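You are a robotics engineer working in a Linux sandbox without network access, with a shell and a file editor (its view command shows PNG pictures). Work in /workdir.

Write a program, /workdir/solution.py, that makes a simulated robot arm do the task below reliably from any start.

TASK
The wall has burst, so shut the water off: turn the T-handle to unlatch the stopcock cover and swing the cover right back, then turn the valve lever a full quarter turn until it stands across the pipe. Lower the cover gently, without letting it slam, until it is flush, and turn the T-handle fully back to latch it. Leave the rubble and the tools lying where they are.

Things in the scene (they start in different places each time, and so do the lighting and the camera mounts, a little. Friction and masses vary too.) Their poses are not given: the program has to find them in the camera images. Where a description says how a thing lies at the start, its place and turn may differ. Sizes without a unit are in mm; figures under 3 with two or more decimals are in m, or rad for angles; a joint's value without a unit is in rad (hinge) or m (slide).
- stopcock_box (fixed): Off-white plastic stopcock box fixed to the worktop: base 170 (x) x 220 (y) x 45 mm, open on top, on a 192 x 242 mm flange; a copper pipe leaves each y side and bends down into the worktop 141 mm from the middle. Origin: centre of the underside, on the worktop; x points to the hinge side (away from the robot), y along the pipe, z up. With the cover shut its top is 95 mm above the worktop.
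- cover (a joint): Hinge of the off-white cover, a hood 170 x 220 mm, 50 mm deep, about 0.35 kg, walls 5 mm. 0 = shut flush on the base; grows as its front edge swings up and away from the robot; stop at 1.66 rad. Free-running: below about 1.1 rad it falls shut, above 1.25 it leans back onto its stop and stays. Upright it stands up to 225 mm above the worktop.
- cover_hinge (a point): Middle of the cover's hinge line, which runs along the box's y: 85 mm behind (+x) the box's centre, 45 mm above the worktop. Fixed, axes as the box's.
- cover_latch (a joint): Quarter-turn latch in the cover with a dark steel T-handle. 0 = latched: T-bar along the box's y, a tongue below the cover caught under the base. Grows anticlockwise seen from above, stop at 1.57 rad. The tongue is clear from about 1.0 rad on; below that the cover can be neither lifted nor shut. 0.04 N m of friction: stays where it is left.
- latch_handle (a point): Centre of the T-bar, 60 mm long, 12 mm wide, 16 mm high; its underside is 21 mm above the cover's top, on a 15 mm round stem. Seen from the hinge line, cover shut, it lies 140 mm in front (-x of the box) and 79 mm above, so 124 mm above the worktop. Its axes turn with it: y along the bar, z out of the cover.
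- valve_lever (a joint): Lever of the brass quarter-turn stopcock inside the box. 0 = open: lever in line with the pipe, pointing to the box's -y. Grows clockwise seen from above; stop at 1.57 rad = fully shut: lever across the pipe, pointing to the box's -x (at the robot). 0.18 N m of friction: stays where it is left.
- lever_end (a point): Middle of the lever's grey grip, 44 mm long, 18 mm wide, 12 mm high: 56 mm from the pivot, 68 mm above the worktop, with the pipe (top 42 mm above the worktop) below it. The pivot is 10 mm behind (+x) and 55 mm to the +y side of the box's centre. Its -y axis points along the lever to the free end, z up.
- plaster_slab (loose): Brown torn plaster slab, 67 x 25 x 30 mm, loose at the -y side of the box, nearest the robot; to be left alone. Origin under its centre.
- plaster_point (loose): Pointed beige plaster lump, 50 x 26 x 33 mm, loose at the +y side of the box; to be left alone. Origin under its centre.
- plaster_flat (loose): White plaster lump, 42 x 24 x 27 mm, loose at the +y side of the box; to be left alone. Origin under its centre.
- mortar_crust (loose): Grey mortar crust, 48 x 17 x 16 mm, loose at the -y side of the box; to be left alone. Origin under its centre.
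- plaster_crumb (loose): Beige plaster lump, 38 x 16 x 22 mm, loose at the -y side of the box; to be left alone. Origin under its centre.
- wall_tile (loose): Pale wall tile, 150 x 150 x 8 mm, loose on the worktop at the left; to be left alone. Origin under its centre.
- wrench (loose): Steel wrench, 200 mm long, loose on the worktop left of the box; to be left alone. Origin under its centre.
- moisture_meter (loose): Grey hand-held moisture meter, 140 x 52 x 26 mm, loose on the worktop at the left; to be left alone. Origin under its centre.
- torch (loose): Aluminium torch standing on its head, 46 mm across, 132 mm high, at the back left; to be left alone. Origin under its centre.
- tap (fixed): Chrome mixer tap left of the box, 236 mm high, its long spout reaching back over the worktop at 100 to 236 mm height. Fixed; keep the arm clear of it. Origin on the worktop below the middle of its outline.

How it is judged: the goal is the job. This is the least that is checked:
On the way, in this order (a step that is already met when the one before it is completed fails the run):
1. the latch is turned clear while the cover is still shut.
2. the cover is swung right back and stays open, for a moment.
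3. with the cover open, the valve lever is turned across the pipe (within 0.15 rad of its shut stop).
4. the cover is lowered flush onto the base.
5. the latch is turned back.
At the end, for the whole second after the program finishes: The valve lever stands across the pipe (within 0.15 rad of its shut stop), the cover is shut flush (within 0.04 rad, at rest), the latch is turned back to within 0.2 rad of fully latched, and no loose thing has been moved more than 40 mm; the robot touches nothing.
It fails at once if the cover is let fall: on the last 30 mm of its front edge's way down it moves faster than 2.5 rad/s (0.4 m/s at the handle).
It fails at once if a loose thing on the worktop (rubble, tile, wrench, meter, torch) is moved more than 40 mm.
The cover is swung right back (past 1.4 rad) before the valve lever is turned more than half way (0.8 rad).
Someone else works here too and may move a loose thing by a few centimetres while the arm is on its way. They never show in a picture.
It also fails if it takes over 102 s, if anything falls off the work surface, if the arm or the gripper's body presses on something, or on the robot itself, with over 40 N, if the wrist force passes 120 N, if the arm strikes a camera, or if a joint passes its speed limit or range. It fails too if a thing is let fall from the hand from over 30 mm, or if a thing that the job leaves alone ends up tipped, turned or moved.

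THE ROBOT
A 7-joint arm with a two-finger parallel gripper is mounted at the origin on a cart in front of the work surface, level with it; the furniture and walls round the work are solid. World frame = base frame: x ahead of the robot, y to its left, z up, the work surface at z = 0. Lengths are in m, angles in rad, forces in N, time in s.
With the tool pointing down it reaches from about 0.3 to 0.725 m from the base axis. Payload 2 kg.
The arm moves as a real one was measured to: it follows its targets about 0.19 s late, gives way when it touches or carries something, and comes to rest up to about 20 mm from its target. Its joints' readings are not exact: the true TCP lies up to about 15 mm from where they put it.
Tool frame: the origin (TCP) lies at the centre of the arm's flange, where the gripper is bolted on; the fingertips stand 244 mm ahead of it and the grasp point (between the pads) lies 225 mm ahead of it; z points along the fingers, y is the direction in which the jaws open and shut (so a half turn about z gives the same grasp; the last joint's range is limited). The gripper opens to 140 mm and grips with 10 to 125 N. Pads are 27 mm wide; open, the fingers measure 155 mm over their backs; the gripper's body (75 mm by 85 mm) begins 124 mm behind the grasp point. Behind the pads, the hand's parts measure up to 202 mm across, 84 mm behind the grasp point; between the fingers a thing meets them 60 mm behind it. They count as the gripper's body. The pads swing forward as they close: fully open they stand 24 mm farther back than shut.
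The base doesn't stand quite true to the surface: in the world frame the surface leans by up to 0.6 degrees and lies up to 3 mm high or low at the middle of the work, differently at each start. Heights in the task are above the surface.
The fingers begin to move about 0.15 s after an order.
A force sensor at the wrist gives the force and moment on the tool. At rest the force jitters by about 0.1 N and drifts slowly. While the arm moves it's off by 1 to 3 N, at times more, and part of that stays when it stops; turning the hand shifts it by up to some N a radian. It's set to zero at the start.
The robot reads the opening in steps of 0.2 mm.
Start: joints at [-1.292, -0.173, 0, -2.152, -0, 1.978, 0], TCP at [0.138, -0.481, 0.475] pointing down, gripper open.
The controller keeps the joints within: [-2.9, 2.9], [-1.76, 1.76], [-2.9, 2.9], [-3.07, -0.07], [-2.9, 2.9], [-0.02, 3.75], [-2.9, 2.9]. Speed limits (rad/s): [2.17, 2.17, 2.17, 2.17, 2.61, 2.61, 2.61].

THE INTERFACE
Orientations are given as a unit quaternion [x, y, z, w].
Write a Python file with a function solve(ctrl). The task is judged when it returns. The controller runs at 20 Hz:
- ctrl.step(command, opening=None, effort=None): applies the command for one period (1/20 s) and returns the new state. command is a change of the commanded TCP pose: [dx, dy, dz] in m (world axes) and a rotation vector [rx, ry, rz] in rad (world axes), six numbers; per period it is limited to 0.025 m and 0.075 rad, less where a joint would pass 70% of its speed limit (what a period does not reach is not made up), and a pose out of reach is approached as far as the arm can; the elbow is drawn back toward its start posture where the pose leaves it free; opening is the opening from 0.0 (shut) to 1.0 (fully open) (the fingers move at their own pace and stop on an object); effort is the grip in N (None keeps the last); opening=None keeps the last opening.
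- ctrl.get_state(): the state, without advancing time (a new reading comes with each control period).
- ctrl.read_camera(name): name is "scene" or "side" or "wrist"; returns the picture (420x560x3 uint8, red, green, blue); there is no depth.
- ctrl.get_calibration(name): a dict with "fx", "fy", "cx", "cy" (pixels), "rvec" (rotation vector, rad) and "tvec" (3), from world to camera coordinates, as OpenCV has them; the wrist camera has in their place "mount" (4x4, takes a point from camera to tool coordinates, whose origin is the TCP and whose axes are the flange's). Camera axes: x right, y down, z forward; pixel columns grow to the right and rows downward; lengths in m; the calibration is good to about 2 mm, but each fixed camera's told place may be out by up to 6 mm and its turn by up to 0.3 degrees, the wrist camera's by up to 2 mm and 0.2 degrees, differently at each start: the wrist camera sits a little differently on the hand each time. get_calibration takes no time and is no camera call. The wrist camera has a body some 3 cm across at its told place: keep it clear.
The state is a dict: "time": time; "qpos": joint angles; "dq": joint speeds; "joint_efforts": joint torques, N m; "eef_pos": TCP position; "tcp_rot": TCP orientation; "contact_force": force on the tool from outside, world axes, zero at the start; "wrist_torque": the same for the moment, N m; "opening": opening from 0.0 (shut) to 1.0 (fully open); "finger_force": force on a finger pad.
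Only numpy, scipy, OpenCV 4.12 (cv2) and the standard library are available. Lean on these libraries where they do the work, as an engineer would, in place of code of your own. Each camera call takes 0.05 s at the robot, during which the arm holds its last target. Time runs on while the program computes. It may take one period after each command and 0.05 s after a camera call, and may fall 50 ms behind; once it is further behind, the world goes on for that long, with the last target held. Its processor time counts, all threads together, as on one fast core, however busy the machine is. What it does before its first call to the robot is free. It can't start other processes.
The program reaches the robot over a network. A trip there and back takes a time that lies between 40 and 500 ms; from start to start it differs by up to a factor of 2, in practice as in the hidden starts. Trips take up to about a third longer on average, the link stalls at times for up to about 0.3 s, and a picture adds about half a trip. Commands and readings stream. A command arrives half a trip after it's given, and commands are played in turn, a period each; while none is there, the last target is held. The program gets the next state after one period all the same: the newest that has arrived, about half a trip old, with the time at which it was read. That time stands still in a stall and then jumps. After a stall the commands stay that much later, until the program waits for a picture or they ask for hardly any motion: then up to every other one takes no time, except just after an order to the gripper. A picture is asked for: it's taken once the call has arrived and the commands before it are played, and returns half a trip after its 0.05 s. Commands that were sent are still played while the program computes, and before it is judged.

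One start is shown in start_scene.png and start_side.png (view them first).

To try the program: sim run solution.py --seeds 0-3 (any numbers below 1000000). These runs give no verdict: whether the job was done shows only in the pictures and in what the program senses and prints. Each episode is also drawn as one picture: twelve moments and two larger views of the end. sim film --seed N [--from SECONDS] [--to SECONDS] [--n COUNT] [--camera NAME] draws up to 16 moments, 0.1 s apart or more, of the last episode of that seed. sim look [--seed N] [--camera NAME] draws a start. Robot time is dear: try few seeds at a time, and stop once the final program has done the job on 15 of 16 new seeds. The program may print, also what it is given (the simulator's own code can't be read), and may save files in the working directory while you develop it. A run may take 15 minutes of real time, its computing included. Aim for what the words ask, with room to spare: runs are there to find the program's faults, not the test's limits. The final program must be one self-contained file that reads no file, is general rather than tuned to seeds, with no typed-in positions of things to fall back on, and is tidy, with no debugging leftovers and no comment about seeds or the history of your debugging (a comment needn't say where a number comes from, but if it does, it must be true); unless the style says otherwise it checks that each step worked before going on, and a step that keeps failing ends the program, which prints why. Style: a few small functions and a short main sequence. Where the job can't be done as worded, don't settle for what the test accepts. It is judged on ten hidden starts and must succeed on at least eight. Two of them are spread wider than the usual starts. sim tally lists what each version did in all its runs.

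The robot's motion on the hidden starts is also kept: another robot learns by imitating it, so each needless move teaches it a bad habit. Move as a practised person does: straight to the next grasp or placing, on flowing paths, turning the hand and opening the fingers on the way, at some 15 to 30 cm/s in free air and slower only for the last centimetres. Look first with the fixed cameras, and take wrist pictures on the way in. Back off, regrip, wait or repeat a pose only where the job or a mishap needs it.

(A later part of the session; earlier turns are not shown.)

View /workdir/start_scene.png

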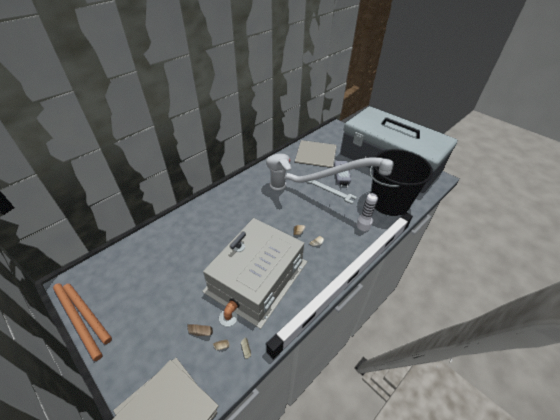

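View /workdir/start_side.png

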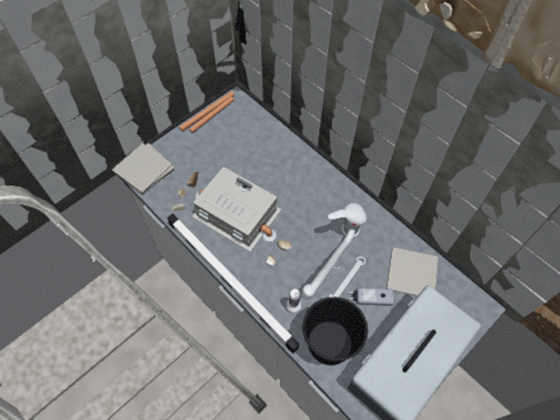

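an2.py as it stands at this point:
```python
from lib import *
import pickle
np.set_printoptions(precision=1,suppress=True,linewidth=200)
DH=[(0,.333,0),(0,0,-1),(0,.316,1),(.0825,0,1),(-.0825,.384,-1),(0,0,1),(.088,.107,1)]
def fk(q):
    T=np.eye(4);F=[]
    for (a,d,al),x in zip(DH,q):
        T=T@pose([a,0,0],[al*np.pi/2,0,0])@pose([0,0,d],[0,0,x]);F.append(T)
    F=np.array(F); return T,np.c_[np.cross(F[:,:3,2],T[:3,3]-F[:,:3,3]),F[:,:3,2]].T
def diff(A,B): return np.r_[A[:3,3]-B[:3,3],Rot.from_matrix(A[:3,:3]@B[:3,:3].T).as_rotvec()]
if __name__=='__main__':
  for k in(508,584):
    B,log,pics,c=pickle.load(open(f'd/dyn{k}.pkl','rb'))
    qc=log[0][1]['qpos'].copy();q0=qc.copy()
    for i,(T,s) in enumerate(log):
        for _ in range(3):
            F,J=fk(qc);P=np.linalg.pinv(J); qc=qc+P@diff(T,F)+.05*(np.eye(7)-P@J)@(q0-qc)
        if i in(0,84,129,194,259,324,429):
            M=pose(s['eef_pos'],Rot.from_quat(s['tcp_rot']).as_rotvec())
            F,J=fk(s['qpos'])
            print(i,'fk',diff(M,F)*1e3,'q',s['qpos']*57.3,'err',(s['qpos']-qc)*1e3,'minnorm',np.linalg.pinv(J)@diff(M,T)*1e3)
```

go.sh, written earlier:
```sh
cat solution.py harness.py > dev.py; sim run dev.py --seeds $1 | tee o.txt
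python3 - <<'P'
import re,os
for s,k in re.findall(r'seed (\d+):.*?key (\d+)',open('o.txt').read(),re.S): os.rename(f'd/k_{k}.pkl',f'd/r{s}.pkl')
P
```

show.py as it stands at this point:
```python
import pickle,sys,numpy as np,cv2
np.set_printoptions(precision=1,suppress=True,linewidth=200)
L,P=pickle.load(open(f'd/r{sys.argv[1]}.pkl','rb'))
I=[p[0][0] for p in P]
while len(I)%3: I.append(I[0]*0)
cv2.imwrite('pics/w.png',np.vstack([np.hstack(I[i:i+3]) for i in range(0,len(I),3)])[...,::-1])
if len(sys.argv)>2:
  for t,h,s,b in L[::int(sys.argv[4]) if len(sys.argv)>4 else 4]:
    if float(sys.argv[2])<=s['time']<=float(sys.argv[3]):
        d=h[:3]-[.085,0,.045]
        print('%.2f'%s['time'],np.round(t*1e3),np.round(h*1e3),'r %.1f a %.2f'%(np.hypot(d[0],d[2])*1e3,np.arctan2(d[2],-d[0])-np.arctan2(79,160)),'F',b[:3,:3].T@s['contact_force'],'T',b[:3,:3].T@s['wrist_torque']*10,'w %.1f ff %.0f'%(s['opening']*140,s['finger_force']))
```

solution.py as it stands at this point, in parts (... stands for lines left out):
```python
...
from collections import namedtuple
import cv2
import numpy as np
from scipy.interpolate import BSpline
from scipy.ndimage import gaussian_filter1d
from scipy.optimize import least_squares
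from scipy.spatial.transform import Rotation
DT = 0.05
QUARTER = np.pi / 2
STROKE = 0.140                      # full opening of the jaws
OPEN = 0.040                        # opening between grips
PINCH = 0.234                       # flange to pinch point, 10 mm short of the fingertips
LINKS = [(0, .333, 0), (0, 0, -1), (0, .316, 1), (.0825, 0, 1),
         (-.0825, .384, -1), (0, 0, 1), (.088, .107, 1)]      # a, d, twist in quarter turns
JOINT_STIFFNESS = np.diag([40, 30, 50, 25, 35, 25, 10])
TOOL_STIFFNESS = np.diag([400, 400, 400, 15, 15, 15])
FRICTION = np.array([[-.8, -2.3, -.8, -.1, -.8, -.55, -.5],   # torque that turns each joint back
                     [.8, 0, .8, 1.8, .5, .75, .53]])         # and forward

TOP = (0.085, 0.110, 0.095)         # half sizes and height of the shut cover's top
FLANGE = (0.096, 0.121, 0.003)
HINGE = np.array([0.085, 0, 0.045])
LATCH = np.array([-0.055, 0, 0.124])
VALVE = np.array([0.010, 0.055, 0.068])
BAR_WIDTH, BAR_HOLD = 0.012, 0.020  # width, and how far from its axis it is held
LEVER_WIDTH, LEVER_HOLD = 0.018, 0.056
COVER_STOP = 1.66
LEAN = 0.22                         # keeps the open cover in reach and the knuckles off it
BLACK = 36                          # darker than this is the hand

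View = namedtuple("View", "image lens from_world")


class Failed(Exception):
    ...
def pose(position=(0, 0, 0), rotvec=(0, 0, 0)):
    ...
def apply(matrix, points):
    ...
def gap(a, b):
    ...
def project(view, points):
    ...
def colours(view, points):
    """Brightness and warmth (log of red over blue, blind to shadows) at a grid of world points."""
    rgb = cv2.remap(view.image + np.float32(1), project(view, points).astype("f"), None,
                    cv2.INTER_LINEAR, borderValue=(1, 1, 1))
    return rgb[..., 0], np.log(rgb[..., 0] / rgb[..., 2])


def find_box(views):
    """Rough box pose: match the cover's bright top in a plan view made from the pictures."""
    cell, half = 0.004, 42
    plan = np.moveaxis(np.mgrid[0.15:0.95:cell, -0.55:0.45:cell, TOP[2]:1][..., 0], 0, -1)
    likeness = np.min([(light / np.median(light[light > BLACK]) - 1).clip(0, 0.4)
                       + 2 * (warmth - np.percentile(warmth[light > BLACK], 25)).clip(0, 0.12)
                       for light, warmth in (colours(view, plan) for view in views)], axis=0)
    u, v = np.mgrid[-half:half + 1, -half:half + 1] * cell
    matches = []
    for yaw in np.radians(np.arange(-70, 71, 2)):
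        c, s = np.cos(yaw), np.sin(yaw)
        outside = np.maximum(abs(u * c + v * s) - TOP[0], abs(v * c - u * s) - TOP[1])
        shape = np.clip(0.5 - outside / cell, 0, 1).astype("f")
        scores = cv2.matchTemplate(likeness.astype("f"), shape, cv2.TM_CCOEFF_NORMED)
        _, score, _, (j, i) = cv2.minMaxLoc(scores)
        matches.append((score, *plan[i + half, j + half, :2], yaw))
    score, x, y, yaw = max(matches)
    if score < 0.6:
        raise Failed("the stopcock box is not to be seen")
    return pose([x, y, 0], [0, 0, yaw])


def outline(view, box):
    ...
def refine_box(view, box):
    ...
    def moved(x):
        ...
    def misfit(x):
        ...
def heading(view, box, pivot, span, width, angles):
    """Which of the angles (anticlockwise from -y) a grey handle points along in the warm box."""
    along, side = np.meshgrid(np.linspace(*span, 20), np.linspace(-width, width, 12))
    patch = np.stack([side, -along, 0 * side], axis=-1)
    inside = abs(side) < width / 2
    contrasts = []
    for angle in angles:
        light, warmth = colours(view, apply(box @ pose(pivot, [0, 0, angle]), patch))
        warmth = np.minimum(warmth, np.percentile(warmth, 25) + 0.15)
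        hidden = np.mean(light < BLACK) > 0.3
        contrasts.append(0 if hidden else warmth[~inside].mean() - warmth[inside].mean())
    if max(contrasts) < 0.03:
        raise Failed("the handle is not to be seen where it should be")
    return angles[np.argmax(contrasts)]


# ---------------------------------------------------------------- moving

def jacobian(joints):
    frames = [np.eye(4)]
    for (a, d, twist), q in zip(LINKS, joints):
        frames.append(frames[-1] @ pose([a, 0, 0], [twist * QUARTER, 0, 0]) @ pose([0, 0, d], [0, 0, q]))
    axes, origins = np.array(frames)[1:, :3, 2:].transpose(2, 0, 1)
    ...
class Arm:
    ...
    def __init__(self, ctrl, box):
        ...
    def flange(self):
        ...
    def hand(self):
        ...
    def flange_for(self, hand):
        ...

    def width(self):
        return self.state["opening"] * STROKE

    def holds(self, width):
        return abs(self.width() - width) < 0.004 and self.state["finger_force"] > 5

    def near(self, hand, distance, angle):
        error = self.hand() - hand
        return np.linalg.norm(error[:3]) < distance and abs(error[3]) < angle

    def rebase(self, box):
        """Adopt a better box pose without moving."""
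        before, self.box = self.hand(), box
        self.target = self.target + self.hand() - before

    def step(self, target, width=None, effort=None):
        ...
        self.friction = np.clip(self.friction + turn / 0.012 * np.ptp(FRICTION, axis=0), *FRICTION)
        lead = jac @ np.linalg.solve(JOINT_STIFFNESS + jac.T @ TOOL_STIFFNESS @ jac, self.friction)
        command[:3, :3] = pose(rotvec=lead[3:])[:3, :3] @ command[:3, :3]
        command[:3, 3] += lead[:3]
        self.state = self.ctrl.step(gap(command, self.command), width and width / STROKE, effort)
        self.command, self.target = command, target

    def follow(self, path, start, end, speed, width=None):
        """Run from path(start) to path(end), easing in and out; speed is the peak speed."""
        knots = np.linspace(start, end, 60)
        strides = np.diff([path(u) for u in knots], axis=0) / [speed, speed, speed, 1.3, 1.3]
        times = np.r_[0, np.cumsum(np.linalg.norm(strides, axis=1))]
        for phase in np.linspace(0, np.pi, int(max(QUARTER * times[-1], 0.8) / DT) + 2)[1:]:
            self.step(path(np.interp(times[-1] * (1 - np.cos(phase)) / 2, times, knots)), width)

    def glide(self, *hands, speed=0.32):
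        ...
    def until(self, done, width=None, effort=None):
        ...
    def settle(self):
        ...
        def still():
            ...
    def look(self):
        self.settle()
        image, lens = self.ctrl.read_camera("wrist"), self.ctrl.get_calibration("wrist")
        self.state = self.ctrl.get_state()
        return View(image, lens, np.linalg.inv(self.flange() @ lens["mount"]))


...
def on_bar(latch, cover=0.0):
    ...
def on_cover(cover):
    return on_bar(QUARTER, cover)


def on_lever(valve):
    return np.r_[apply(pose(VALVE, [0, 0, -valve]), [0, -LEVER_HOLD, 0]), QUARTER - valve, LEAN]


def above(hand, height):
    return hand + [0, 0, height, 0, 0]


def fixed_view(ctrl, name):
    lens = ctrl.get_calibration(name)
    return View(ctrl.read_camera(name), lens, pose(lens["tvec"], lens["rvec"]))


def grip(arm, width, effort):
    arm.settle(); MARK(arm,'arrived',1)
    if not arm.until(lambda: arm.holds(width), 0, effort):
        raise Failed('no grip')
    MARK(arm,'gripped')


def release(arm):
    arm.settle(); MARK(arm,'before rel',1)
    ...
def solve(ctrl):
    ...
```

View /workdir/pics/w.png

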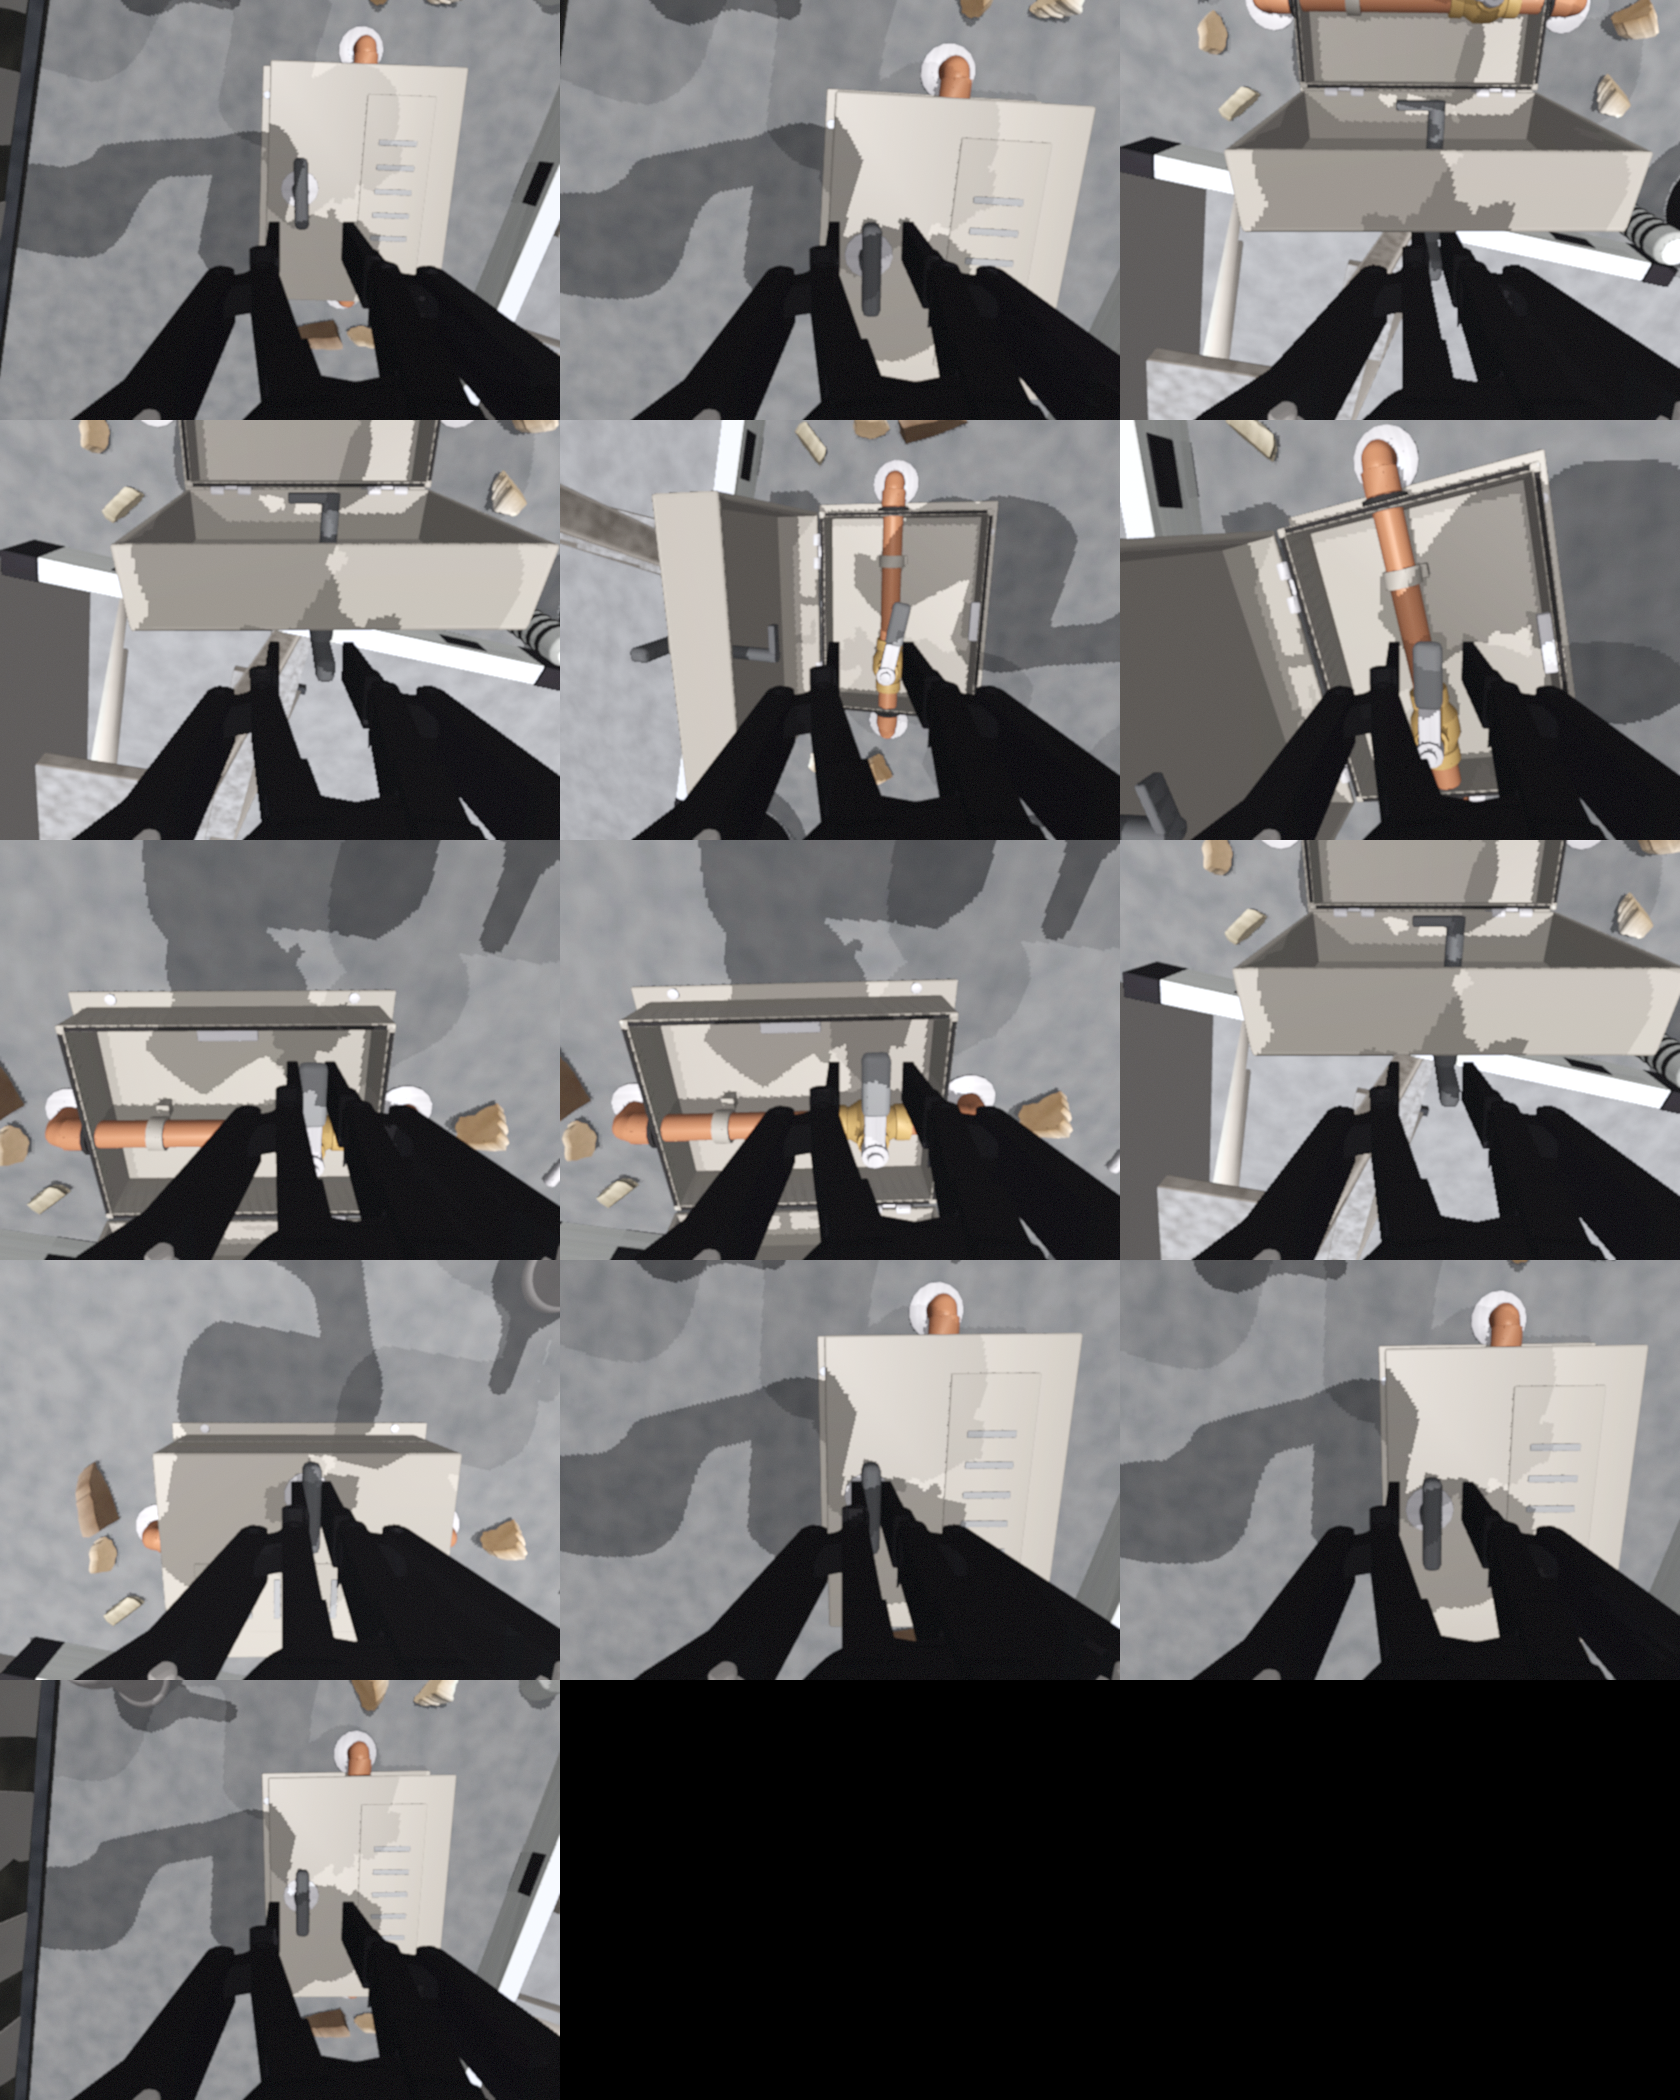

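```bash
cd /workdir; cat > z.py <<'E'
import pickle,sys
exec(open('solution.py').read())
np.set_printoptions(precision=1,suppress=True,linewidth=200)
rows=[]
for seed in(2,8):
    L,P=pickle.load(open(f'd/r{seed}.pkl','rb'));box=L[-1][3];ims=[]
    for i in(0,1,9,10,11,12):
        try: print(seed,i,gap(np.linalg.inv(box)@refine_box(View(*P[i][0]),box)@pose(LATCH),pose(LATCH))*1e3)
        except Failed as e: print(e)
    for i in(0,1,2,8,9):
        v=View(*P[i][0]);im=cv2.resize(v.image[180:320,260:370],None,fx=3,fy=3,interpolation=cv2.INTER_CUBIC)
        im=(255*(im/255)**.6).astype('u1')
        s=min(L,key=lambda l:abs(l[2]['time']-P[i][1]))[2];w=s['opening']*.07
        vt=View(None,v.lens,np.linalg.inv(v.lens['mount']))
        for sg in(-1,1):
            q=project(vt,np.array([[-.0135,sg*w,.2],[-.0135,sg*w,.244],[.0135,sg*w,.244],[.0135,sg*w,.2]]))
            cv2.polylines(im,[np.round((q-[260,180]+.5)*3-.5).astype(int)],False,(0,255,0))
        ims.append(im)
    rows.append(np.hstack(ims))
cv2.imwrite('pics/w.png',np.vstack(rows)[...,::-1])
E
python3 z.py; python3 show.py 2 7.4 11 3 | cut -c1-150; python3 show.py 2 25 29.3 4| cut -c1-150; python3 z.py >/dev/null
```

View /workdir/pics/w.png

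```text
2 0 [-0.2  0.1  0.   0.   0.  -0.5]
2 1 [-0.7  2.5 -0.4  0.   0.   2.8]
the box's outline does not fit the wrist picture
2 10 [-0.3  3.  -0.   0.   0.   2.9]
2 11 [ 1.   2.7 -0.8  0.   0.   4.1]
2 12 [-0.4  1.2  0.5  0.   0.  -0.4]
8 0 [ 0.   0.  -0.   0.   0.   0.1]
8 1 [-0.1  2.3  0.7  0.   0.   1.9]
8 9 [-0.2  3.6 -0.1  0.   0.   0.1]
8 10 [-1.   3.   0.9  0.   0.   1.1]
8 11 [0.6 2.9 0.9 0.  0.  2.3]
8 12 [-1.1  0.8  1.9  0.   0.  -1.9]
7.45 [-75.   0. 124. -24.   0.] [ -70.    8.  123. -244.    9.] r 173.4 a 0.01 F [ 1.9  2.  -2.8] T [ 5.6 -6.1 -0.2] w 11.6 ff 17
7.60 [-75.   0. 124.   0.   0.] [ -70.    6.  123. -125.   10.] r 173.7 a 0.00 F [ 2.   2.4 -2.4] T [ 5.9 -6.4 -0.1] w 11.6 ff 17
7.75 [-74.   0. 126.   0.   2.] [-70.   5. 123. -47.  11.] r 173.7 a 0.00 F [ 1.8  2.3 -3.2] T [ 5.7 -6.6 -0.2] w 11.6 ff 17
7.90 [-71.   0. 132.   0.   6.] [-70.   5. 123. -13.  11.] r 173.7 a 0.00 F [ 1.5  1.9 -3.3] T [ 5.4 -6.3 -0.2] w 11.6 ff 17
8.05 [-66.   0. 141.   0.  14.] [-70.   5. 123.  -4.  12.] r 173.7 a 0.01 F [ 1.6  2.2 -3.7] T [ 4.9 -5.3 -0.2] w 11.6 ff 17
8.20 [-57.   0. 152.   0.  25.] [-69.   5. 125.  -2.  12.] r 173.8 a 0.02 F [ 1.4  2.1 -4.9] T [ 5.  -4.1 -0.2] w 11.6 ff 16
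8.35 [-46.   0. 166.   0.  38.] [-65.   5. 132.  -1.  15.] r 173.9 a 0.07 F [ 0.7  2.1 -5. ] T [ 4.6 -2.1 -0.2] w 11.6 ff 16
8.50 [-31.   0. 180.   0.  53.] [-58.   4. 143.   0.  23.] r 173.9 a 0.14 F [ 1.2  1.5 -5.4] T [ 4.4 -1.4 -0.1] w 11.6 ff 17
8.65 [-13.   0. 194.   0.  70.] [-48.   4. 157.   2.  36.] r 174.0 a 0.24 F [ 1.7  2.  -5.8] T [ 4.9 -2.7  0.1] w 11.6 ff 17
8.80 [  8.   0. 206.   0.  88.] [-34.   4. 171.   3.  55.] r 173.6 a 0.36 F [ 1.8  2.  -5.6] T [ 5.  -2.   0.5] w 11.6 ff 19
8.95 [ 31.   0. 215.   0. 107.] [-18.   4. 183.   3.  68.] r 172.8 a 0.47 F [-0.   1.8 -6.5] T [5.  1.  0.4] w 11.6 ff 19
9.09 [ 56.   0. 221.   0. 126.] [ -0.   4. 194.   3.  82.] r 171.9 a 0.59 F [ 0.4  1.4 -6.1] T [4.2 1.9 0.5] w 11.6 ff 19
9.25 [ 80.   0. 223.   0. 144.] [ 22.   4. 203.   4.  99.] r 170.6 a 0.73 F [-0.3  2.3 -6.2] T [4.3 5.3 0.6] w 11.6 ff 19
9.40 [104.   0. 222.   0. 161.] [ 41.   4. 210.   3. 106.] r 170.4 a 0.85 F [-5.5  0.9 -1.5] T [ 0.5 26.9  0.7] w 11.6 ff 27
9.55 [125.   0. 219.   0. 177.] [ 62.   4. 214.   1. 121.] r 170.8 a 0.98 F [-2.2  2.2 -3.9] T [ 3.7 14.6  0.1] w 11.4 ff 16
9.62 [143.   0. 214.   0. 191.] [ 72.   5. 215.   0. 128.] r 170.5 a 1.04 F [-2.6  1.7 -3. ] T [ 3.9 14.4  0.1] w 11.4 ff 16
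9.85 [157.   0. 208.   0. 203.] [108.   5. 213.  -1. 155.] r 169.7 a 1.25 F [-1.5  2.2 -1. ] T [ 4.2 13.1  0.3] w 11.4 ff 17
9.99 [168.   0. 203.   0. 211.] [123.   5. 210.  -1. 164.] r 169.7 a 1.34 F [-2.7  1.9 -0.3] T [ 3.5 15.6  0.6] w 11.4 ff 17
10.15 [175.   0. 199.   0. 217.] [137.   5. 207.   0. 176.] r 170.0 a 1.42 F [-2.6  1.7 -0.4] T [ 4. 16.  1.] w 11.4 ff 16
10.29 [178.   0. 197.   0. 220.] [150.   6. 203.   0. 186.] r 170.3 a 1.50 F [-1.7  1.8  0. ] T [ 4.2 15.5  1.1] w 11.2 ff 17
10.44 [178.   0. 197.   0. 220.] [160.   6. 198.   1. 195.] r 170.8 a 1.57 F [-1.8  2.   1.9] T [ 4.2 17.   1.4] w 11.2 ff 22
10.60 [178.   0. 197.   0. 220.] [165.   6. 197.   1. 196.] r 171.4 a 1.60 F [-8.2  1.   1.8] T [ 1.6 34.   1.3] w 11.2 ff 21
10.75 [178.   0. 197.   0. 220.] [165.   6. 197.   1. 196.] r 171.3 a 1.60 F [-8.4  1.6  4.9] T [ 3.5 34.7  1.5] w 11.2 ff 21
25.06 [178.   0. 197.   0. 220.] [181.  -1. 194.   2. 223.] r 176.8 a 1.68 F [0.2 0.  0.2] T [-0.1  4.5  0. ] w 39.9 ff 0
25.27 [178.   0. 197.   0. 220.] [181.   1. 194.  -0. 223.] r 176.9 a 1.68 F [-1.   8.5  0.3] T [38.  11.4  7. ] w 22.1 ff 7
25.48 [177.   0. 198.   0. 219.] [180.   6. 194.   5. 226.] r 177.1 a 1.68 F [-0.1  2.  -0.1] T [6.9 4.5 0.7] w 11.2 ff 19
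25.68 [171.   0. 201.   0. 214.] [180.   6. 194.   5. 226.] r 177.1 a 1.68 F [ 0.2  2.2 -0.4] T [6.5 4.6 0.7] w 11.2 ff 19
25.88 [161.   0. 206.   0. 206.] [180.   7. 194.   5. 226.] r 177.2 a 1.68 F [ 0.4  2.3 -1.3] T [7.2 4.7 0.7] w 11.2 ff 19
26.07 [146.   0. 213.   0. 194.] [178.   6. 196.   6. 224.] r 177.0 a 1.66 F [ 1.5  2.9 -2.8] T [ 7.6 -0.5  0.8] w 11.2 ff 19
26.27 [127.   0. 218.   0. 179.] [169.   6. 200.   3. 215.] r 176.6 a 1.61 F [ 1.2  2.1 -3.9] T [ 6.6 -1.   1.1] w 11.2 ff 20
26.47 [105.   0. 222.   0. 162.] [158.   6. 205.   3. 206.] r 176.1 a 1.54 F [ 2.6  2.2 -4.6] T [ 5.3 -5.9  0.9] w 11.2 ff 25
26.68 [ 79.   0. 223.   0. 143.] [139.   6. 212.   3. 188.] r 175.5 a 1.42 F [ 1.7  2.1 -3.2] T [ 4.  -1.4  0.7] w 11.2 ff 19
26.88 [ 52.   0. 220.   0. 123.] [115.   5. 217.   2. 167.] r 174.8 a 1.28 F [ 1.4  1.4 -3.4] T [ 3.6 -1.5  0.4] w 11.2 ff 19
27.07 [ 25.   0. 213.   0. 102.] [ 89.   5. 219.   2. 147.] r 174.3 a 1.14 F [ 0.9  1.4 -3. ] T [ 2.4 -2.2  0.2] w 11.2 ff 19
27.27 [  0.   0. 202.   0.  82.] [ 63.   4. 218.   2. 131.] r 173.9 a 0.99 F [ 1.1  1.1 -2.5] T [ 2.7 -2.8  0.1] w 11.2 ff 19
27.48 [-22.   0. 188.   0.  63.] [ 36.   4. 212.   3. 112.] r 173.8 a 0.83 F [ 1.4  1.6 -2.6] T [ 5.9 -3.4  0.2] w 11.2 ff 19
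27.68 [-40.   0. 173.   0.  45.] [ 10.   4. 202.   5.  93.] r 174.1 a 0.67 F [ 1.4  1.7 -1.4] T [ 5.9 -3.6 -0. ] w 11.2 ff 19
27.88 [-54.   0. 157.   0.  30.] [-14.   4. 189.   3.  73.] r 174.5 a 0.51 F [ 0.5  0.6 -0.8] T [ 3.9 -3.  -0.2] w 11.2 ff 19
28.07 [-64.   0. 144.   0.  17.] [-33.   4. 174.   3.  55.] r 175.0 a 0.37 F [0.2 1.4 0.4] T [ 3.4 -4.5 -0.2] w 11.2 ff 20
28.27 [-70.   0. 133.   0.   8.] [-48.   4. 160.   4.  43.] r 175.6 a 0.25 F [0.6 1.2 0.1] T [ 4.3 -3.5 -0.1] w 11.2 ff 17
28.48 [-74.   0. 126.   0.   2.] [-60.   4. 145.   4.  28.] r 176.2 a 0.15 F [ 0.9  2.7 -1.5] T [ 5.5 -3.5 -0. ] w 11.2 ff 17
28.68 [-75.   0. 124.   0.   0.] [-67.   4. 135.   4.  22.] r 176.6 a 0.07 F [ 1.7  2.5 -1.6] T [ 6.6 -5.7 -0. ] w 11.2 ff 18
28.88 [-75.   0. 124.   0.   0.] [-71.   5. 129.   5.  20.] r 176.8 a 0.04 F [ 1.2  3.  -1.7] T [ 6.9 -6.3 -0.1] w 11.2 ff 18
29.07 [-75.   0. 124.   0.   0.] [-72.   5. 126.   5.  18.] r 176.9 a 0.02 F [ 1.1  2.4 -1.8] T [ 6.9 -5.5  0. ] w 11.2 ff 18
29.27 [-75.   0. 124.   0.   0.] [-72.   5. 126.   5.  17.] r 176.9 a 0.02 F [ 1.1  2.4 -1.9] T [ 6.7 -5.3  0. ] w 11.2 ff 18
```

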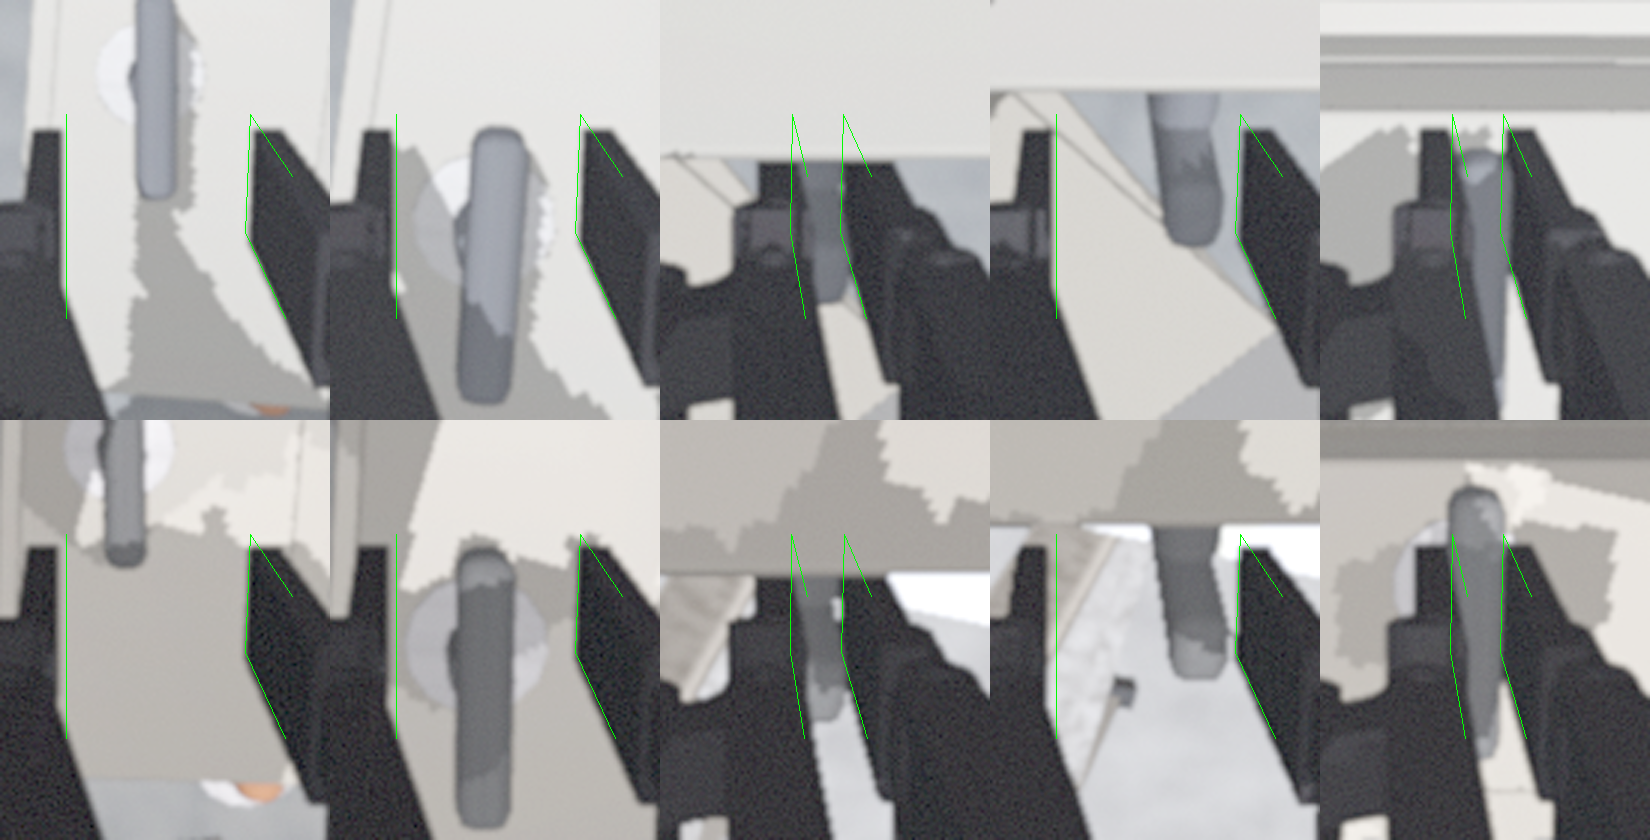

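```bash
cd /workdir; cat > z2.py <<'E'
import pickle
exec(open('solution.py').read())
np.set_printoptions(precision=2,suppress=True,linewidth=200)
for seed in(2,8):
    L,P=pickle.load(open(f'd/r{seed}.pkl','rb'))
    for i in(0,1,4,5,8,12):
        s=min(L,key=lambda l:abs(l[2]['time']-P[i][1]+.15))[2];J=jacobian(s['qpos'])
        e=gap(s['cmd'],pose(s['eef_pos'],Rotation.from_quat(s['tcp_rot']).as_rotvec()))
        print(seed,i,(JOINT_STIFFNESS+J.T@TOOL_STIFFNESS@J)@np.linalg.pinv(J)@e,s['fr'])
E
python3 z2.py
python3 - <<'E'
s=open('solution.py').read()
a=s.index('    def follow'); b=s.index('    def until')
s=s[:a]+'''    def follow(self, path, start, end, speed, width=None, max_force=25):
        """Run smoothly from path(start) toward path(end); return how far the way was free."""
        knots = np.linspace(start, end, 60)
        strides = np.diff([path(u) for u in knots], axis=0)
        times = np.r_[0, np.cumsum(np.maximum(np.linalg.norm(strides[:, :3], axis=1) / speed,
                                              np.linalg.norm(strides[:, 3:], axis=1) / TURN_SPEED))]
        pace = np.convolve(np.ones(int(times[-1] / DT) + 1), np.hanning(19)[1:-1])
        for u in np.interp(np.cumsum(pace) / pace.sum() * times[-1], times, knots):
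            self.step(path(u), width)
            if np.linalg.norm(self.state["contact_force"]) > max_force:
                return u
        return end

    def glide(self, *hands, speed=0.27):
        """Move, jaws open, to the last pose on a curve that is drawn toward the ones before it."""
        points, degree = np.array([self.target, *hands]), min(2, len(hands))
        knots = np.pad(np.linspace(0, 1, len(points) - degree + 1), degree, "edge")
        curve = BSpline(knots, points, degree)
        reached = self.follow(curve, 0, 1, speed, OPEN)
        if reached < 1:
            self.follow(curve, reached, 0, speed, max_force=np.inf)
            raise Failed("the hand ran into something")

'''+s[b:]
s=s.replace("BAR_HOLD = 0.012, 0.020","BAR_HOLD = 0.012, 0.022").replace("LEAN = 0.22 ","LEAN = 0.28 ")
s=s.replace('''STROKE = ''','''TRIES = 3
TURN_SPEED = 1.15
STROKE = ''',1).replace('''BLACK = ''','''CLEAR = 0.275                       # height at which the hand crosses the open cover
BLACK = ''',1)
s=s[:s.index('def above(')]+'''def over(hand, height):
    return np.r_[hand[:2], height, hand[3:]]


def retry(step, arm, *args):
    for _ in range(TRIES - 1):
        try:
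            return step(arm, *args)
        except Failed as why:
            print(f"Trying again: {why}")
    return step(arm, *args)


def grip(arm, width, effort, name):
    MARK(arm,'grip')
    if not arm.until(lambda: arm.holds(width) and arm.near(arm.target), 0, effort):
        let_go(arm)
        raise Failed(f"the fingers did not get hold of the {name}")
    MARK(arm,'gripped')


def let_go(arm):
    if not arm.until(lambda: arm.width() > LEVER_WIDTH + 0.005, OPEN):
        raise Failed("the fingers do not open")


def carry(arm, path, start, end, speed, width, job):
    """Take the held handle along its path; if it sticks, go back to where it rests safely."""
    for _ in range(TRIES):
        reached = arm.follow(path, start, end, speed)
        if reached == end and arm.until(lambda: arm.holds(width) and arm.near(path(end))):
            MARK(arm,job[:12])
            return
        if not arm.holds(width):
            break
        arm.follow(path, reached, start, speed, max_force=np.inf)
    why = "it is stuck" if arm.holds(width) else "the handle slipped out of the fingers"
    let_go(arm)
    raise Failed(f"could not {job}: {why}")


def unlatch(arm):
    arm.glide(over(on_bar(0), 0.18) - [0, 0.012, 0, 0, 0])
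    view = arm.look()
    arm.rebase(refine_box(view, arm.box))
    latch = latch_angle(view, arm.box)
    MARK(arm,'latch %.2f'%latch)
    arm.glide(over(on_bar(latch), 0.155), on_bar(latch), speed=0.15)
    grip(arm, BAR_WIDTH, BAR_GRIP, "T-handle")
    carry(arm, on_bar, latch, QUARTER, 0.1, BAR_WIDTH, "turn the latch clear")
    arm.rebase(arm.box @ pose([0, arm.hand()[1] - on_bar(arm.hand()[3] + QUARTER)[1], 0]))


def open_cover(arm):
    """Swing the cover onto its stop; return the pose in which its handle was let go."""
    carry(arm, on_cover, 0, COVER_STOP, 0.16, BAR_WIDTH, "swing the cover back")
    arm.settle()
    handle = arm.hand()
    MARK(arm,'left')
    let_go(arm)
    return handle


def shut_valve(arm):
    arm.glide(over(arm.target, CLEAR), over(on_lever(0), CLEAR), over(on_lever(0), 0.17))
    valve = valve_angle(arm.look(), arm.box)
    MARK(arm,'valve %.2f'%valve)
    arm.glide(over(on_lever(valve), 0.11), on_lever(valve), speed=0.2)
    grip(arm, LEVER_WIDTH, LEVER_GRIP, "valve lever")
    carry(arm, on_lever, valve, QUARTER + HOME, 0.1, LEVER_WIDTH, "turn the valve lever")
    let_go(arm)
    valve = valve_angle(arm.look(), arm.box)
    if valve < QUARTER - 0.1:
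        raise Failed(f"the valve lever only got to {valve:.2f} rad")
    print(f"Valve shut: lever seen at {valve:.2f} rad")


def shut_cover(arm, handle):
    arm.glide(over(arm.target, CLEAR + 0.01), over(handle, CLEAR + 0.01), handle)
    grip(arm, BAR_WIDTH, BAR_GRIP, "open cover's T-handle")
    offset = (handle - on_cover(COVER_STOP)) / COVER_STOP
    carry(arm, lambda cover: on_cover(cover) + cover * offset, COVER_STOP, -HOME, 0.13, BAR_WIDTH,
          "lower the cover")


def latch_cover(arm):
    carry(arm, lambda latch: on_bar(latch, -HOME), QUARTER, -HOME, 0.1, BAR_WIDTH, "turn the latch back")
    let_go(arm)
    arm.glide(over(arm.target, 0.2), speed=0.2)


def check_latched(arm):
    view = arm.look()
    box = refine_box(view, arm.box)
    latch, raised = latch_angle(view, box), box[2, 3] - arm.box[2, 3]
    report = f"latch seen at {latch:.2f} rad, cover {raised * 1000:.1f} mm from its first height"
    if latch > 0.12 or raised > 0.005:
        raise Failed(f"the cover is not latched: {report}")
    print(f"Cover latched: {report}")


def solve(ctrl):
    try:
        arm = Arm(ctrl, retry(find_box, ctrl))
        retry(unlatch, arm)
        handle = open_cover(arm)
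        retry(shut_valve, arm)
        retry(shut_cover, arm, handle)
        latch_cover(arm)
        retry(check_latched, arm)
    except Failed as why:
        print(f"Stopped: {why}")
'''
s=s.replace('''    def near(self, hand, distance, angle):
        error = self.hand() - hand
        return np.linalg.norm(error[:3]) < distance and abs(error[3]) < angle
''','''    def near(self, hand):
        error = self.hand() - hand
        return np.linalg.norm(error[:3]) < 0.022 and abs(error[3]) < 0.09
''').replace('''def find_box(views):
    """Rough box pose: match the cover's bright top in a plan view made from the pictures."""
''','''def fixed_view(ctrl, name):
    lens = ctrl.get_calibration(name)
    return View(ctrl.read_camera(name), lens, pose(lens["tvec"], lens["rvec"]))


def find_box(ctrl):
    """Rough box pose: match the cover's pale top in a plan view from the fixed cameras."""
    views = [fixed_view(ctrl, name) for name in ("scene", "side")]
''').replace('''    return angles[np.argmax(contrasts)]
''','''    return angles[np.argmax(contrasts)]


def latch_angle(view, box):
    return heading(view, box, LATCH, (-0.028, 0.028), BAR_WIDTH, np.arange(-0.1, 1.7, 0.02))


def valve_angle(view, box):
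    return -heading(view, box, VALVE, (0.036, 0.076), LEVER_WIDTH, -np.arange(-0.1, 1.76, 0.02))
''').replace('''COVER_STOP = 1.66
''','''BAR_GRIP, LEVER_GRIP = 15, 25
COVER_STOP = 1.66
HOME = 0.025                        # angle by which a thing is pressed on past its stop
''')
s=s.replace("cv2.remap(view.image + np.float32(1),","cv2.remap(view.image,").replace('View(ctrl.read_camera(name), lens','View(ctrl.read_camera(name).astype("f"), lens').replace("return View(image, lens","return View(image.astype(\"f\"), lens")
s=s.replace('''project(view, points).astype("f"), None,
                    cv2.INTER_LINEAR, borderValue=(1, 1, 1))''','''project(view, points).astype("f"), None, cv2.INTER_LINEAR) + 1''')
open('solution.py','w').write(s)
E
cat > ik.py <<'E'
exec(open('solution.py').read())
from an2 import fk
np.set_printoptions(precision=2,suppress=True,linewidth=200)
for x,y,yaw in[(.42,-.05,0),(.42,-.2,-.8),(.45,.1,-.3),(.59,0,0),(.63,0,0),(.65,0,0),(.6,-.22,-.3),(.55,-.2,.5)]:
    a=Arm.__new__(Arm);a.box=pose([x,y,0],[0,0,yaw]);Q=[];E=0
    for h in(on_bar(0),on_cover(0),on_cover(1.66),over(on_cover(1.66),.25)-[.01,0,0,0,0],on_lever(0),on_lever(1.57)):
        q=np.array([0,0,0,-2.1,0,2,0.])
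        for _ in range(80):
            F,J=fk(q);q+=.3*np.linalg.pinv(J,1e-2)@gap(a.flange_for(h),F);q[2]*=.9
        Q.append(q);E=max(E,np.linalg.norm(gap(a.flange_for(h),F)))
    print(x,y,yaw,np.min(Q,0),np.max(Q,0),round(E,4))
E
python3 ik.py; bash go.sh 3,8,11
```

```text
2 0 [-0.67  0.14 -0.14  1.8  -0.34  0.84  0.56] [ 0.8   0.   -0.8   1.73 -0.8   0.75  0.53]
2 1 [-0.   -0.58  0.23  0.3  -0.5   0.9   0.52] [ 0.8   0.   -0.8  -0.1  -0.8   0.75  0.53]
2 4 [-0.05 -0.61  0.06  0.37 -1.09  0.96 -0.52] [ 0.8  -0.88 -0.1  -0.1  -0.8   0.75 -0.45]
2 5 [-0.36 -0.76 -0.44  0.44 -0.9   0.8   0.56] [-0.48 -0.    0.43 -0.1  -0.8   0.75  0.53]
2 8 [-0.18 -1.33  0.15  0.41  0.41  0.61 -0.17] [-0.8  -0.04  0.8  -0.09 -0.11  0.74 -0.14]
2 12 [-0.01 -1.27 -0.08  1.12  0.27 -0.6   0.04] [ 0.8  -2.29 -0.8   1.8  -0.2  -0.55  0.12]
8 0 [ 0.1   0.26  0.21  1.47 -0.69  0.23  0.58] [ 0.8   0.   -0.8   1.63 -0.8   0.75  0.53]
8 1 [ 0.15 -0.92  0.13  0.32 -0.17  0.78  0.28] [ 0.8  -0.17 -0.8  -0.1  -0.42  0.75  0.31]
8 4 [-0.06 -1.59 -0.14  0.45  0.32  1.13 -0.49] [ 0.8  -1.21 -0.8  -0.1   0.46  0.75 -0.48]
8 5 [ 0.14 -0.78 -0.08  0.31  0.18  0.98  0.52] [ 0.8  -0.01 -0.8  -0.1   0.5   0.74  0.37]
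8 8 [-0.62 -1.51  0.36  1.1   0.65  0.63 -0.43] [-0.8  -0.01  0.21 -0.1   0.2   0.75 -0.39]
8 12 [ 0.48 -1.24  0.43  1.09  0.88 -0.71 -0.03] [ 0.8  -2.3   0.65  1.8  -0.34 -0.55  0.02]
0.42 -0.05 0 [-0.14 -0.53 -0.02 -3.08 -0.01  2.26 -1.79] [ 0.01 -0.07  0.   -2.2   0.1   2.88  1.49] 0.0105
0.42 -0.2 -0.8 [-0.5  -0.37 -0.01 -2.8  -0.42  2.29 -0.91] [-0.26  0.04  0.   -2.07 -0.    2.83  2.02] 0.0039
0.45 0.1 -0.3 [ 0.12 -0.36  0.   -2.74 -0.46  2.28 -0.66] [ 0.41  0.01  0.01 -2.1   0.01  2.78  2.19] 0.0066
0.59 0 0 [-0.01 -0.01  0.   -2.54 -0.1   2.18 -1.57] [ 0.1   0.43  0.   -1.54  0.    2.84  1.61] 0.0015
0.63 0 0 [-0.01  0.1  -0.   -2.41 -0.08  2.1  -1.57] [ 0.1   0.57  0.01 -1.31  0.    2.8   1.61] 0.0031
0.65 0 0 [-0.01  0.15 -0.   -2.34 -0.08  2.05 -1.57] [ 0.09  0.65  0.01 -1.17  0.    2.78  1.61] 0.0039
0.6 -0.22 -0.3 [-0.35  0.12 -0.01 -2.39 -0.03  2.08 -1.66] [-0.25  0.61 -0.   -1.25  0.04  2.8   1.55] 0.0025
0.55 -0.2 0.5 [-0.45 -0.01 -0.01 -2.51  0.    2.12 -2.82] [-0.23  0.32 -0.   -1.66  0.47  2.63  0.67] 0.0035
seed 3: ran (30.26 s, 0.1 s of it while the program computed)
  peaks (forces smoothed over 0.04 s; joint_speed as a share of its limit): {'wrist_N': 6.61, 'joint_speed': 0.44}
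  printed:
    key 49974
      3.6 latch 0.08   err [-0.9 -0.9  1.2  2.6  0.3] w 39.9 F [-0.  -0.7 -0.6] Tz 0.00 ff 0
      4.8 grip         err [-1.2 -1.3  5.3  2.9 -0.7] w 39.9 F [-0.2 -0.1 -1.2] Tz -0.01 ff 0
      5.2 gripped      err [ 1.2 -0.7  0.3  2.2  4.4] w 11.2 F [4.7 1.9 1.6] Tz 0.07 ff 17
      7.3 turn the lat err [  3.9   2.6  -0.2 -36.8  12.3] w 11.2 F [ 1.4  0.5 -3.5] Tz -0.03 ff 15
     10.1 swing the co err [-0.3  2.5  7.3  0.1  9.9] w 11.2 F [1.1 1.1 1.2] Tz 0.03 ff 16
     10.3 left         err [ 4.8  2.6  4.6  0.2 13. ] w 11.2 F [-5.   0.2  3.9] Tz 0.05 ff 16
     13.7 valve 0.12   err [-2.1  0.5 -2.7 -4.  -7.1] w 39.9 F [-0.6 -0.8 -0.6] Tz 0.00 ff 0
     15.1 grip         err [-3.2  1.6  5.2  5.2 -5.9] w 39.9 F [-0.8 -1.3 -1.3] Tz 0.00 ff 0
     15.5 gripped      err [-0.6  1.3 -0.8 -1.1 -0.6] w 18.5 F [ 3.6  2.6 -6.4] Tz 0.02 ff 26
     17.6 turn the val err [-0.9  1.7 -0.3 51.3  4.9] w 16.6 F [ 2.7  0.2 -3.6] Tz 0.23 ff 24
    Valve shut: lever seen at 1.64 rad
     20.9 grip         err [-2.2 -1.3  0.1 -2.4 -2.1] w 39.9 F [ 0.2 -0.  -1.6] Tz -0.00 ff 0
     21.3 gripped      err [ 0.7  0.3 -5.2  2.4  0.5] w 11.2 F [-2.7 -2.2  3.2] Tz -0.18 ff 19
     24.5 lower the co err [ 6.4  0.3  2.2  0.5 18.8] w 11.2 F [ 1.1 -0.1 -2.3] Tz 0.02 ff 17
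     26.8 turn the lat err [ 2.6 -1.8  1.4 42.8 17. ] w 11.2 F [-0.7 -1.8  0.5] Tz 0.02 ff 17
    Cover latched: latch seen at 0.00 rad, cover 0.3 mm from its first height
seed 8: ran (31.88 s, 0.09 s of it while the program computed)
  peaks (forces smoothed over 0.04 s; joint_speed as a share of its limit): {'wrist_N': 7.59, 'joint_speed': 0.52}
  printed:
    key 52960
      4.7 latch 0.10   err [ 1.7 -0.6  0.3  2.4  6.8] w 39.9 F [0.1 0.4 0.2] Tz 0.01 ff 0
      5.8 grip         err [-0.4 -0.6  3.  -2.8 -1.6] w 39.9 F [ 0.1 -0.  -0.2] Tz -0.00 ff 0
      6.2 gripped      err [ 1.7 -0.5 -1.1 -1.4  2.9] w 10.9 F [-1.6  1.   1.5] Tz -0.09 ff 20
      8.4 turn the lat err [  4.4   2.9  -1.1 -28.8   7.4] w 10.9 F [ 5.1  1.6 -1.8] Tz -0.05 ff 19
     11.0 swing the co err [-9.5  4.   8.9 -0.4 -2.7] w 10.9 F [3.8 2.1 3. ] Tz -0.02 ff 20
     11.4 left         err [2.9 4.2 2.7 0.4 7.5] w 10.9 F [3.  1.9 1.8] Tz -0.01 ff 20
     15.2 valve 0.20   err [-2.3  1.4 -2.4 -0.5 -6.3] w 39.9 F [2.7 2.7 0.2] Tz 0.01 ff 0
     16.6 grip         err [-2.3  1.2  1.9  5.9 -7.6] w 39.9 F [3.1 2.5 0.2] Tz 0.00 ff 0
     17.0 gripped      err [ 0.7 -0.  -1.4  3.   1. ] w 18.2 F [2.4 2.  3.1] Tz -0.08 ff 28
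     19.1 turn the val err [-1.9 -0.4 -1.4 78.  -7. ] w 16.9 F [ 2.2  1.3 -0.4] Tz 0.32 ff 24
    Valve shut: lever seen at 1.62 rad
     22.5 grip         err [-3.2 -1.5 -3.2  0.3 -3.6] w 39.9 F [ 3.3  0.2 -1.3] Tz -0.03 ff 0
     22.9 gripped      err [-0.8  0.6 -6.5 -0.9  0.4] w 11.2 F [-2.5 -4.2  1.4] Tz -0.44 ff 19
     26.1 lower the co err [ 4.   0.7  4.9  1.8 14.9] w 11.2 F [ 2.7 -0.1 -0.5] Tz 0.02 ff 19
     28.4 turn the lat err [ 1.8  2.8 -0.3 69.2  8.2] w 11.2 F [-0.1  1.4 -0.8] Tz 0.04 ff 19
    Cover latched: latch seen at -0.02 rad, cover 1.2 mm from its first height
seed 11: ran (31.59 s, 0.09 s of it while the program computed)
  peaks (forces smoothed over 0.04 s; joint_speed as a share of its limit): {'wrist_N': 8.93, 'joint_speed': 0.49}
  printed:
    key 73127
      4.3 latch 0.00   err [-0.8 -0.8  1.   2.4 -0.1] w 39.9 F [-0.2  0.2  0.4] Tz -0.00 ff 0
      5.4 grip         err [-1.  -1.1  5.7  2.5 -2.1] w 39.9 F [-0.2 -0.1  0.1] Tz -0.00 ff 0
      5.9 gripped      err [-0.2 -0.8 -0.5  1.7 -1.2] w 11.2 F [-1.5 -0.7  1. ] Tz 0.01 ff 16
      8.1 turn the lat err [  3.9   4.   -0.6 -48.5   8.5] w 11.2 F [ 2.7  1.6 -1.2] Tz -0.02 ff 15
     10.9 swing the co err [-2.9  3.5  6.2 -0.9  4.8] w 11.2 F [1.3 1.7 2.4] Tz -0.01 ff 16
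     11.2 left         err [ 3.5  3.6  2.8 -0.7  9. ] w 11.2 F [-2.3  1.3  3.3] Tz 0.01 ff 16
     14.7 valve 0.10   err [-1.6  0.1 -3.1  1.  -7.2] w 39.9 F [-0.3  1.1  0.5] Tz -0.01 ff 0
     16.1 grip         err [-2.9 -0.4  6.3  4.6 -6.8] w 39.9 F [ 0.2  1.4 -0.3] Tz -0.01 ff 0
     16.5 gripped      err [ 0.4 -0.8 -1.   0.3  1. ] w 18.2 F [-0.7 -0.   3.5] Tz -0.09 ff 26
     18.7 turn the val err [-3.5  0.7 -0.9 58.6 -6.8] w 16.9 F [ 0.4  0.6 -0.8] Tz 0.19 ff 24
    Valve shut: lever seen at 1.62 rad
     22.0 grip         err [-4.1 -2.   4.6 -0.3 -0.3] w 39.9 F [ 0.4  0.5 -0.9] Tz -0.01 ff 0
     22.4 gripped      err [-0.1 -0.1 -6.1 -0.8  1.2] w 11.2 F [-1.4  3.7  1.6] Tz 0.08 ff 20
     25.7 lower the co err [ 6.   0.5  3.1  3.5 18. ] w 11.2 F [ 1.6  2.2 -1.3] Tz -0.03 ff 17
     27.9 turn the lat err [ 1.  -3.   2.4 55.2  9. ] w 11.2 F [-1.1 -0.9  1.1] Tz 0.02 ff 17
    Cover latched: latch seen at 0.04 rad, cover 0.7 mm from its first height
seed 3 drawn, picture: /workdir/pics/film_22_3.png
seed 8 drawn, picture: /workdir/pics/film_22_8.png
seed 11 drawn, picture: /workdir/pics/film_22_11.png
3 run
```

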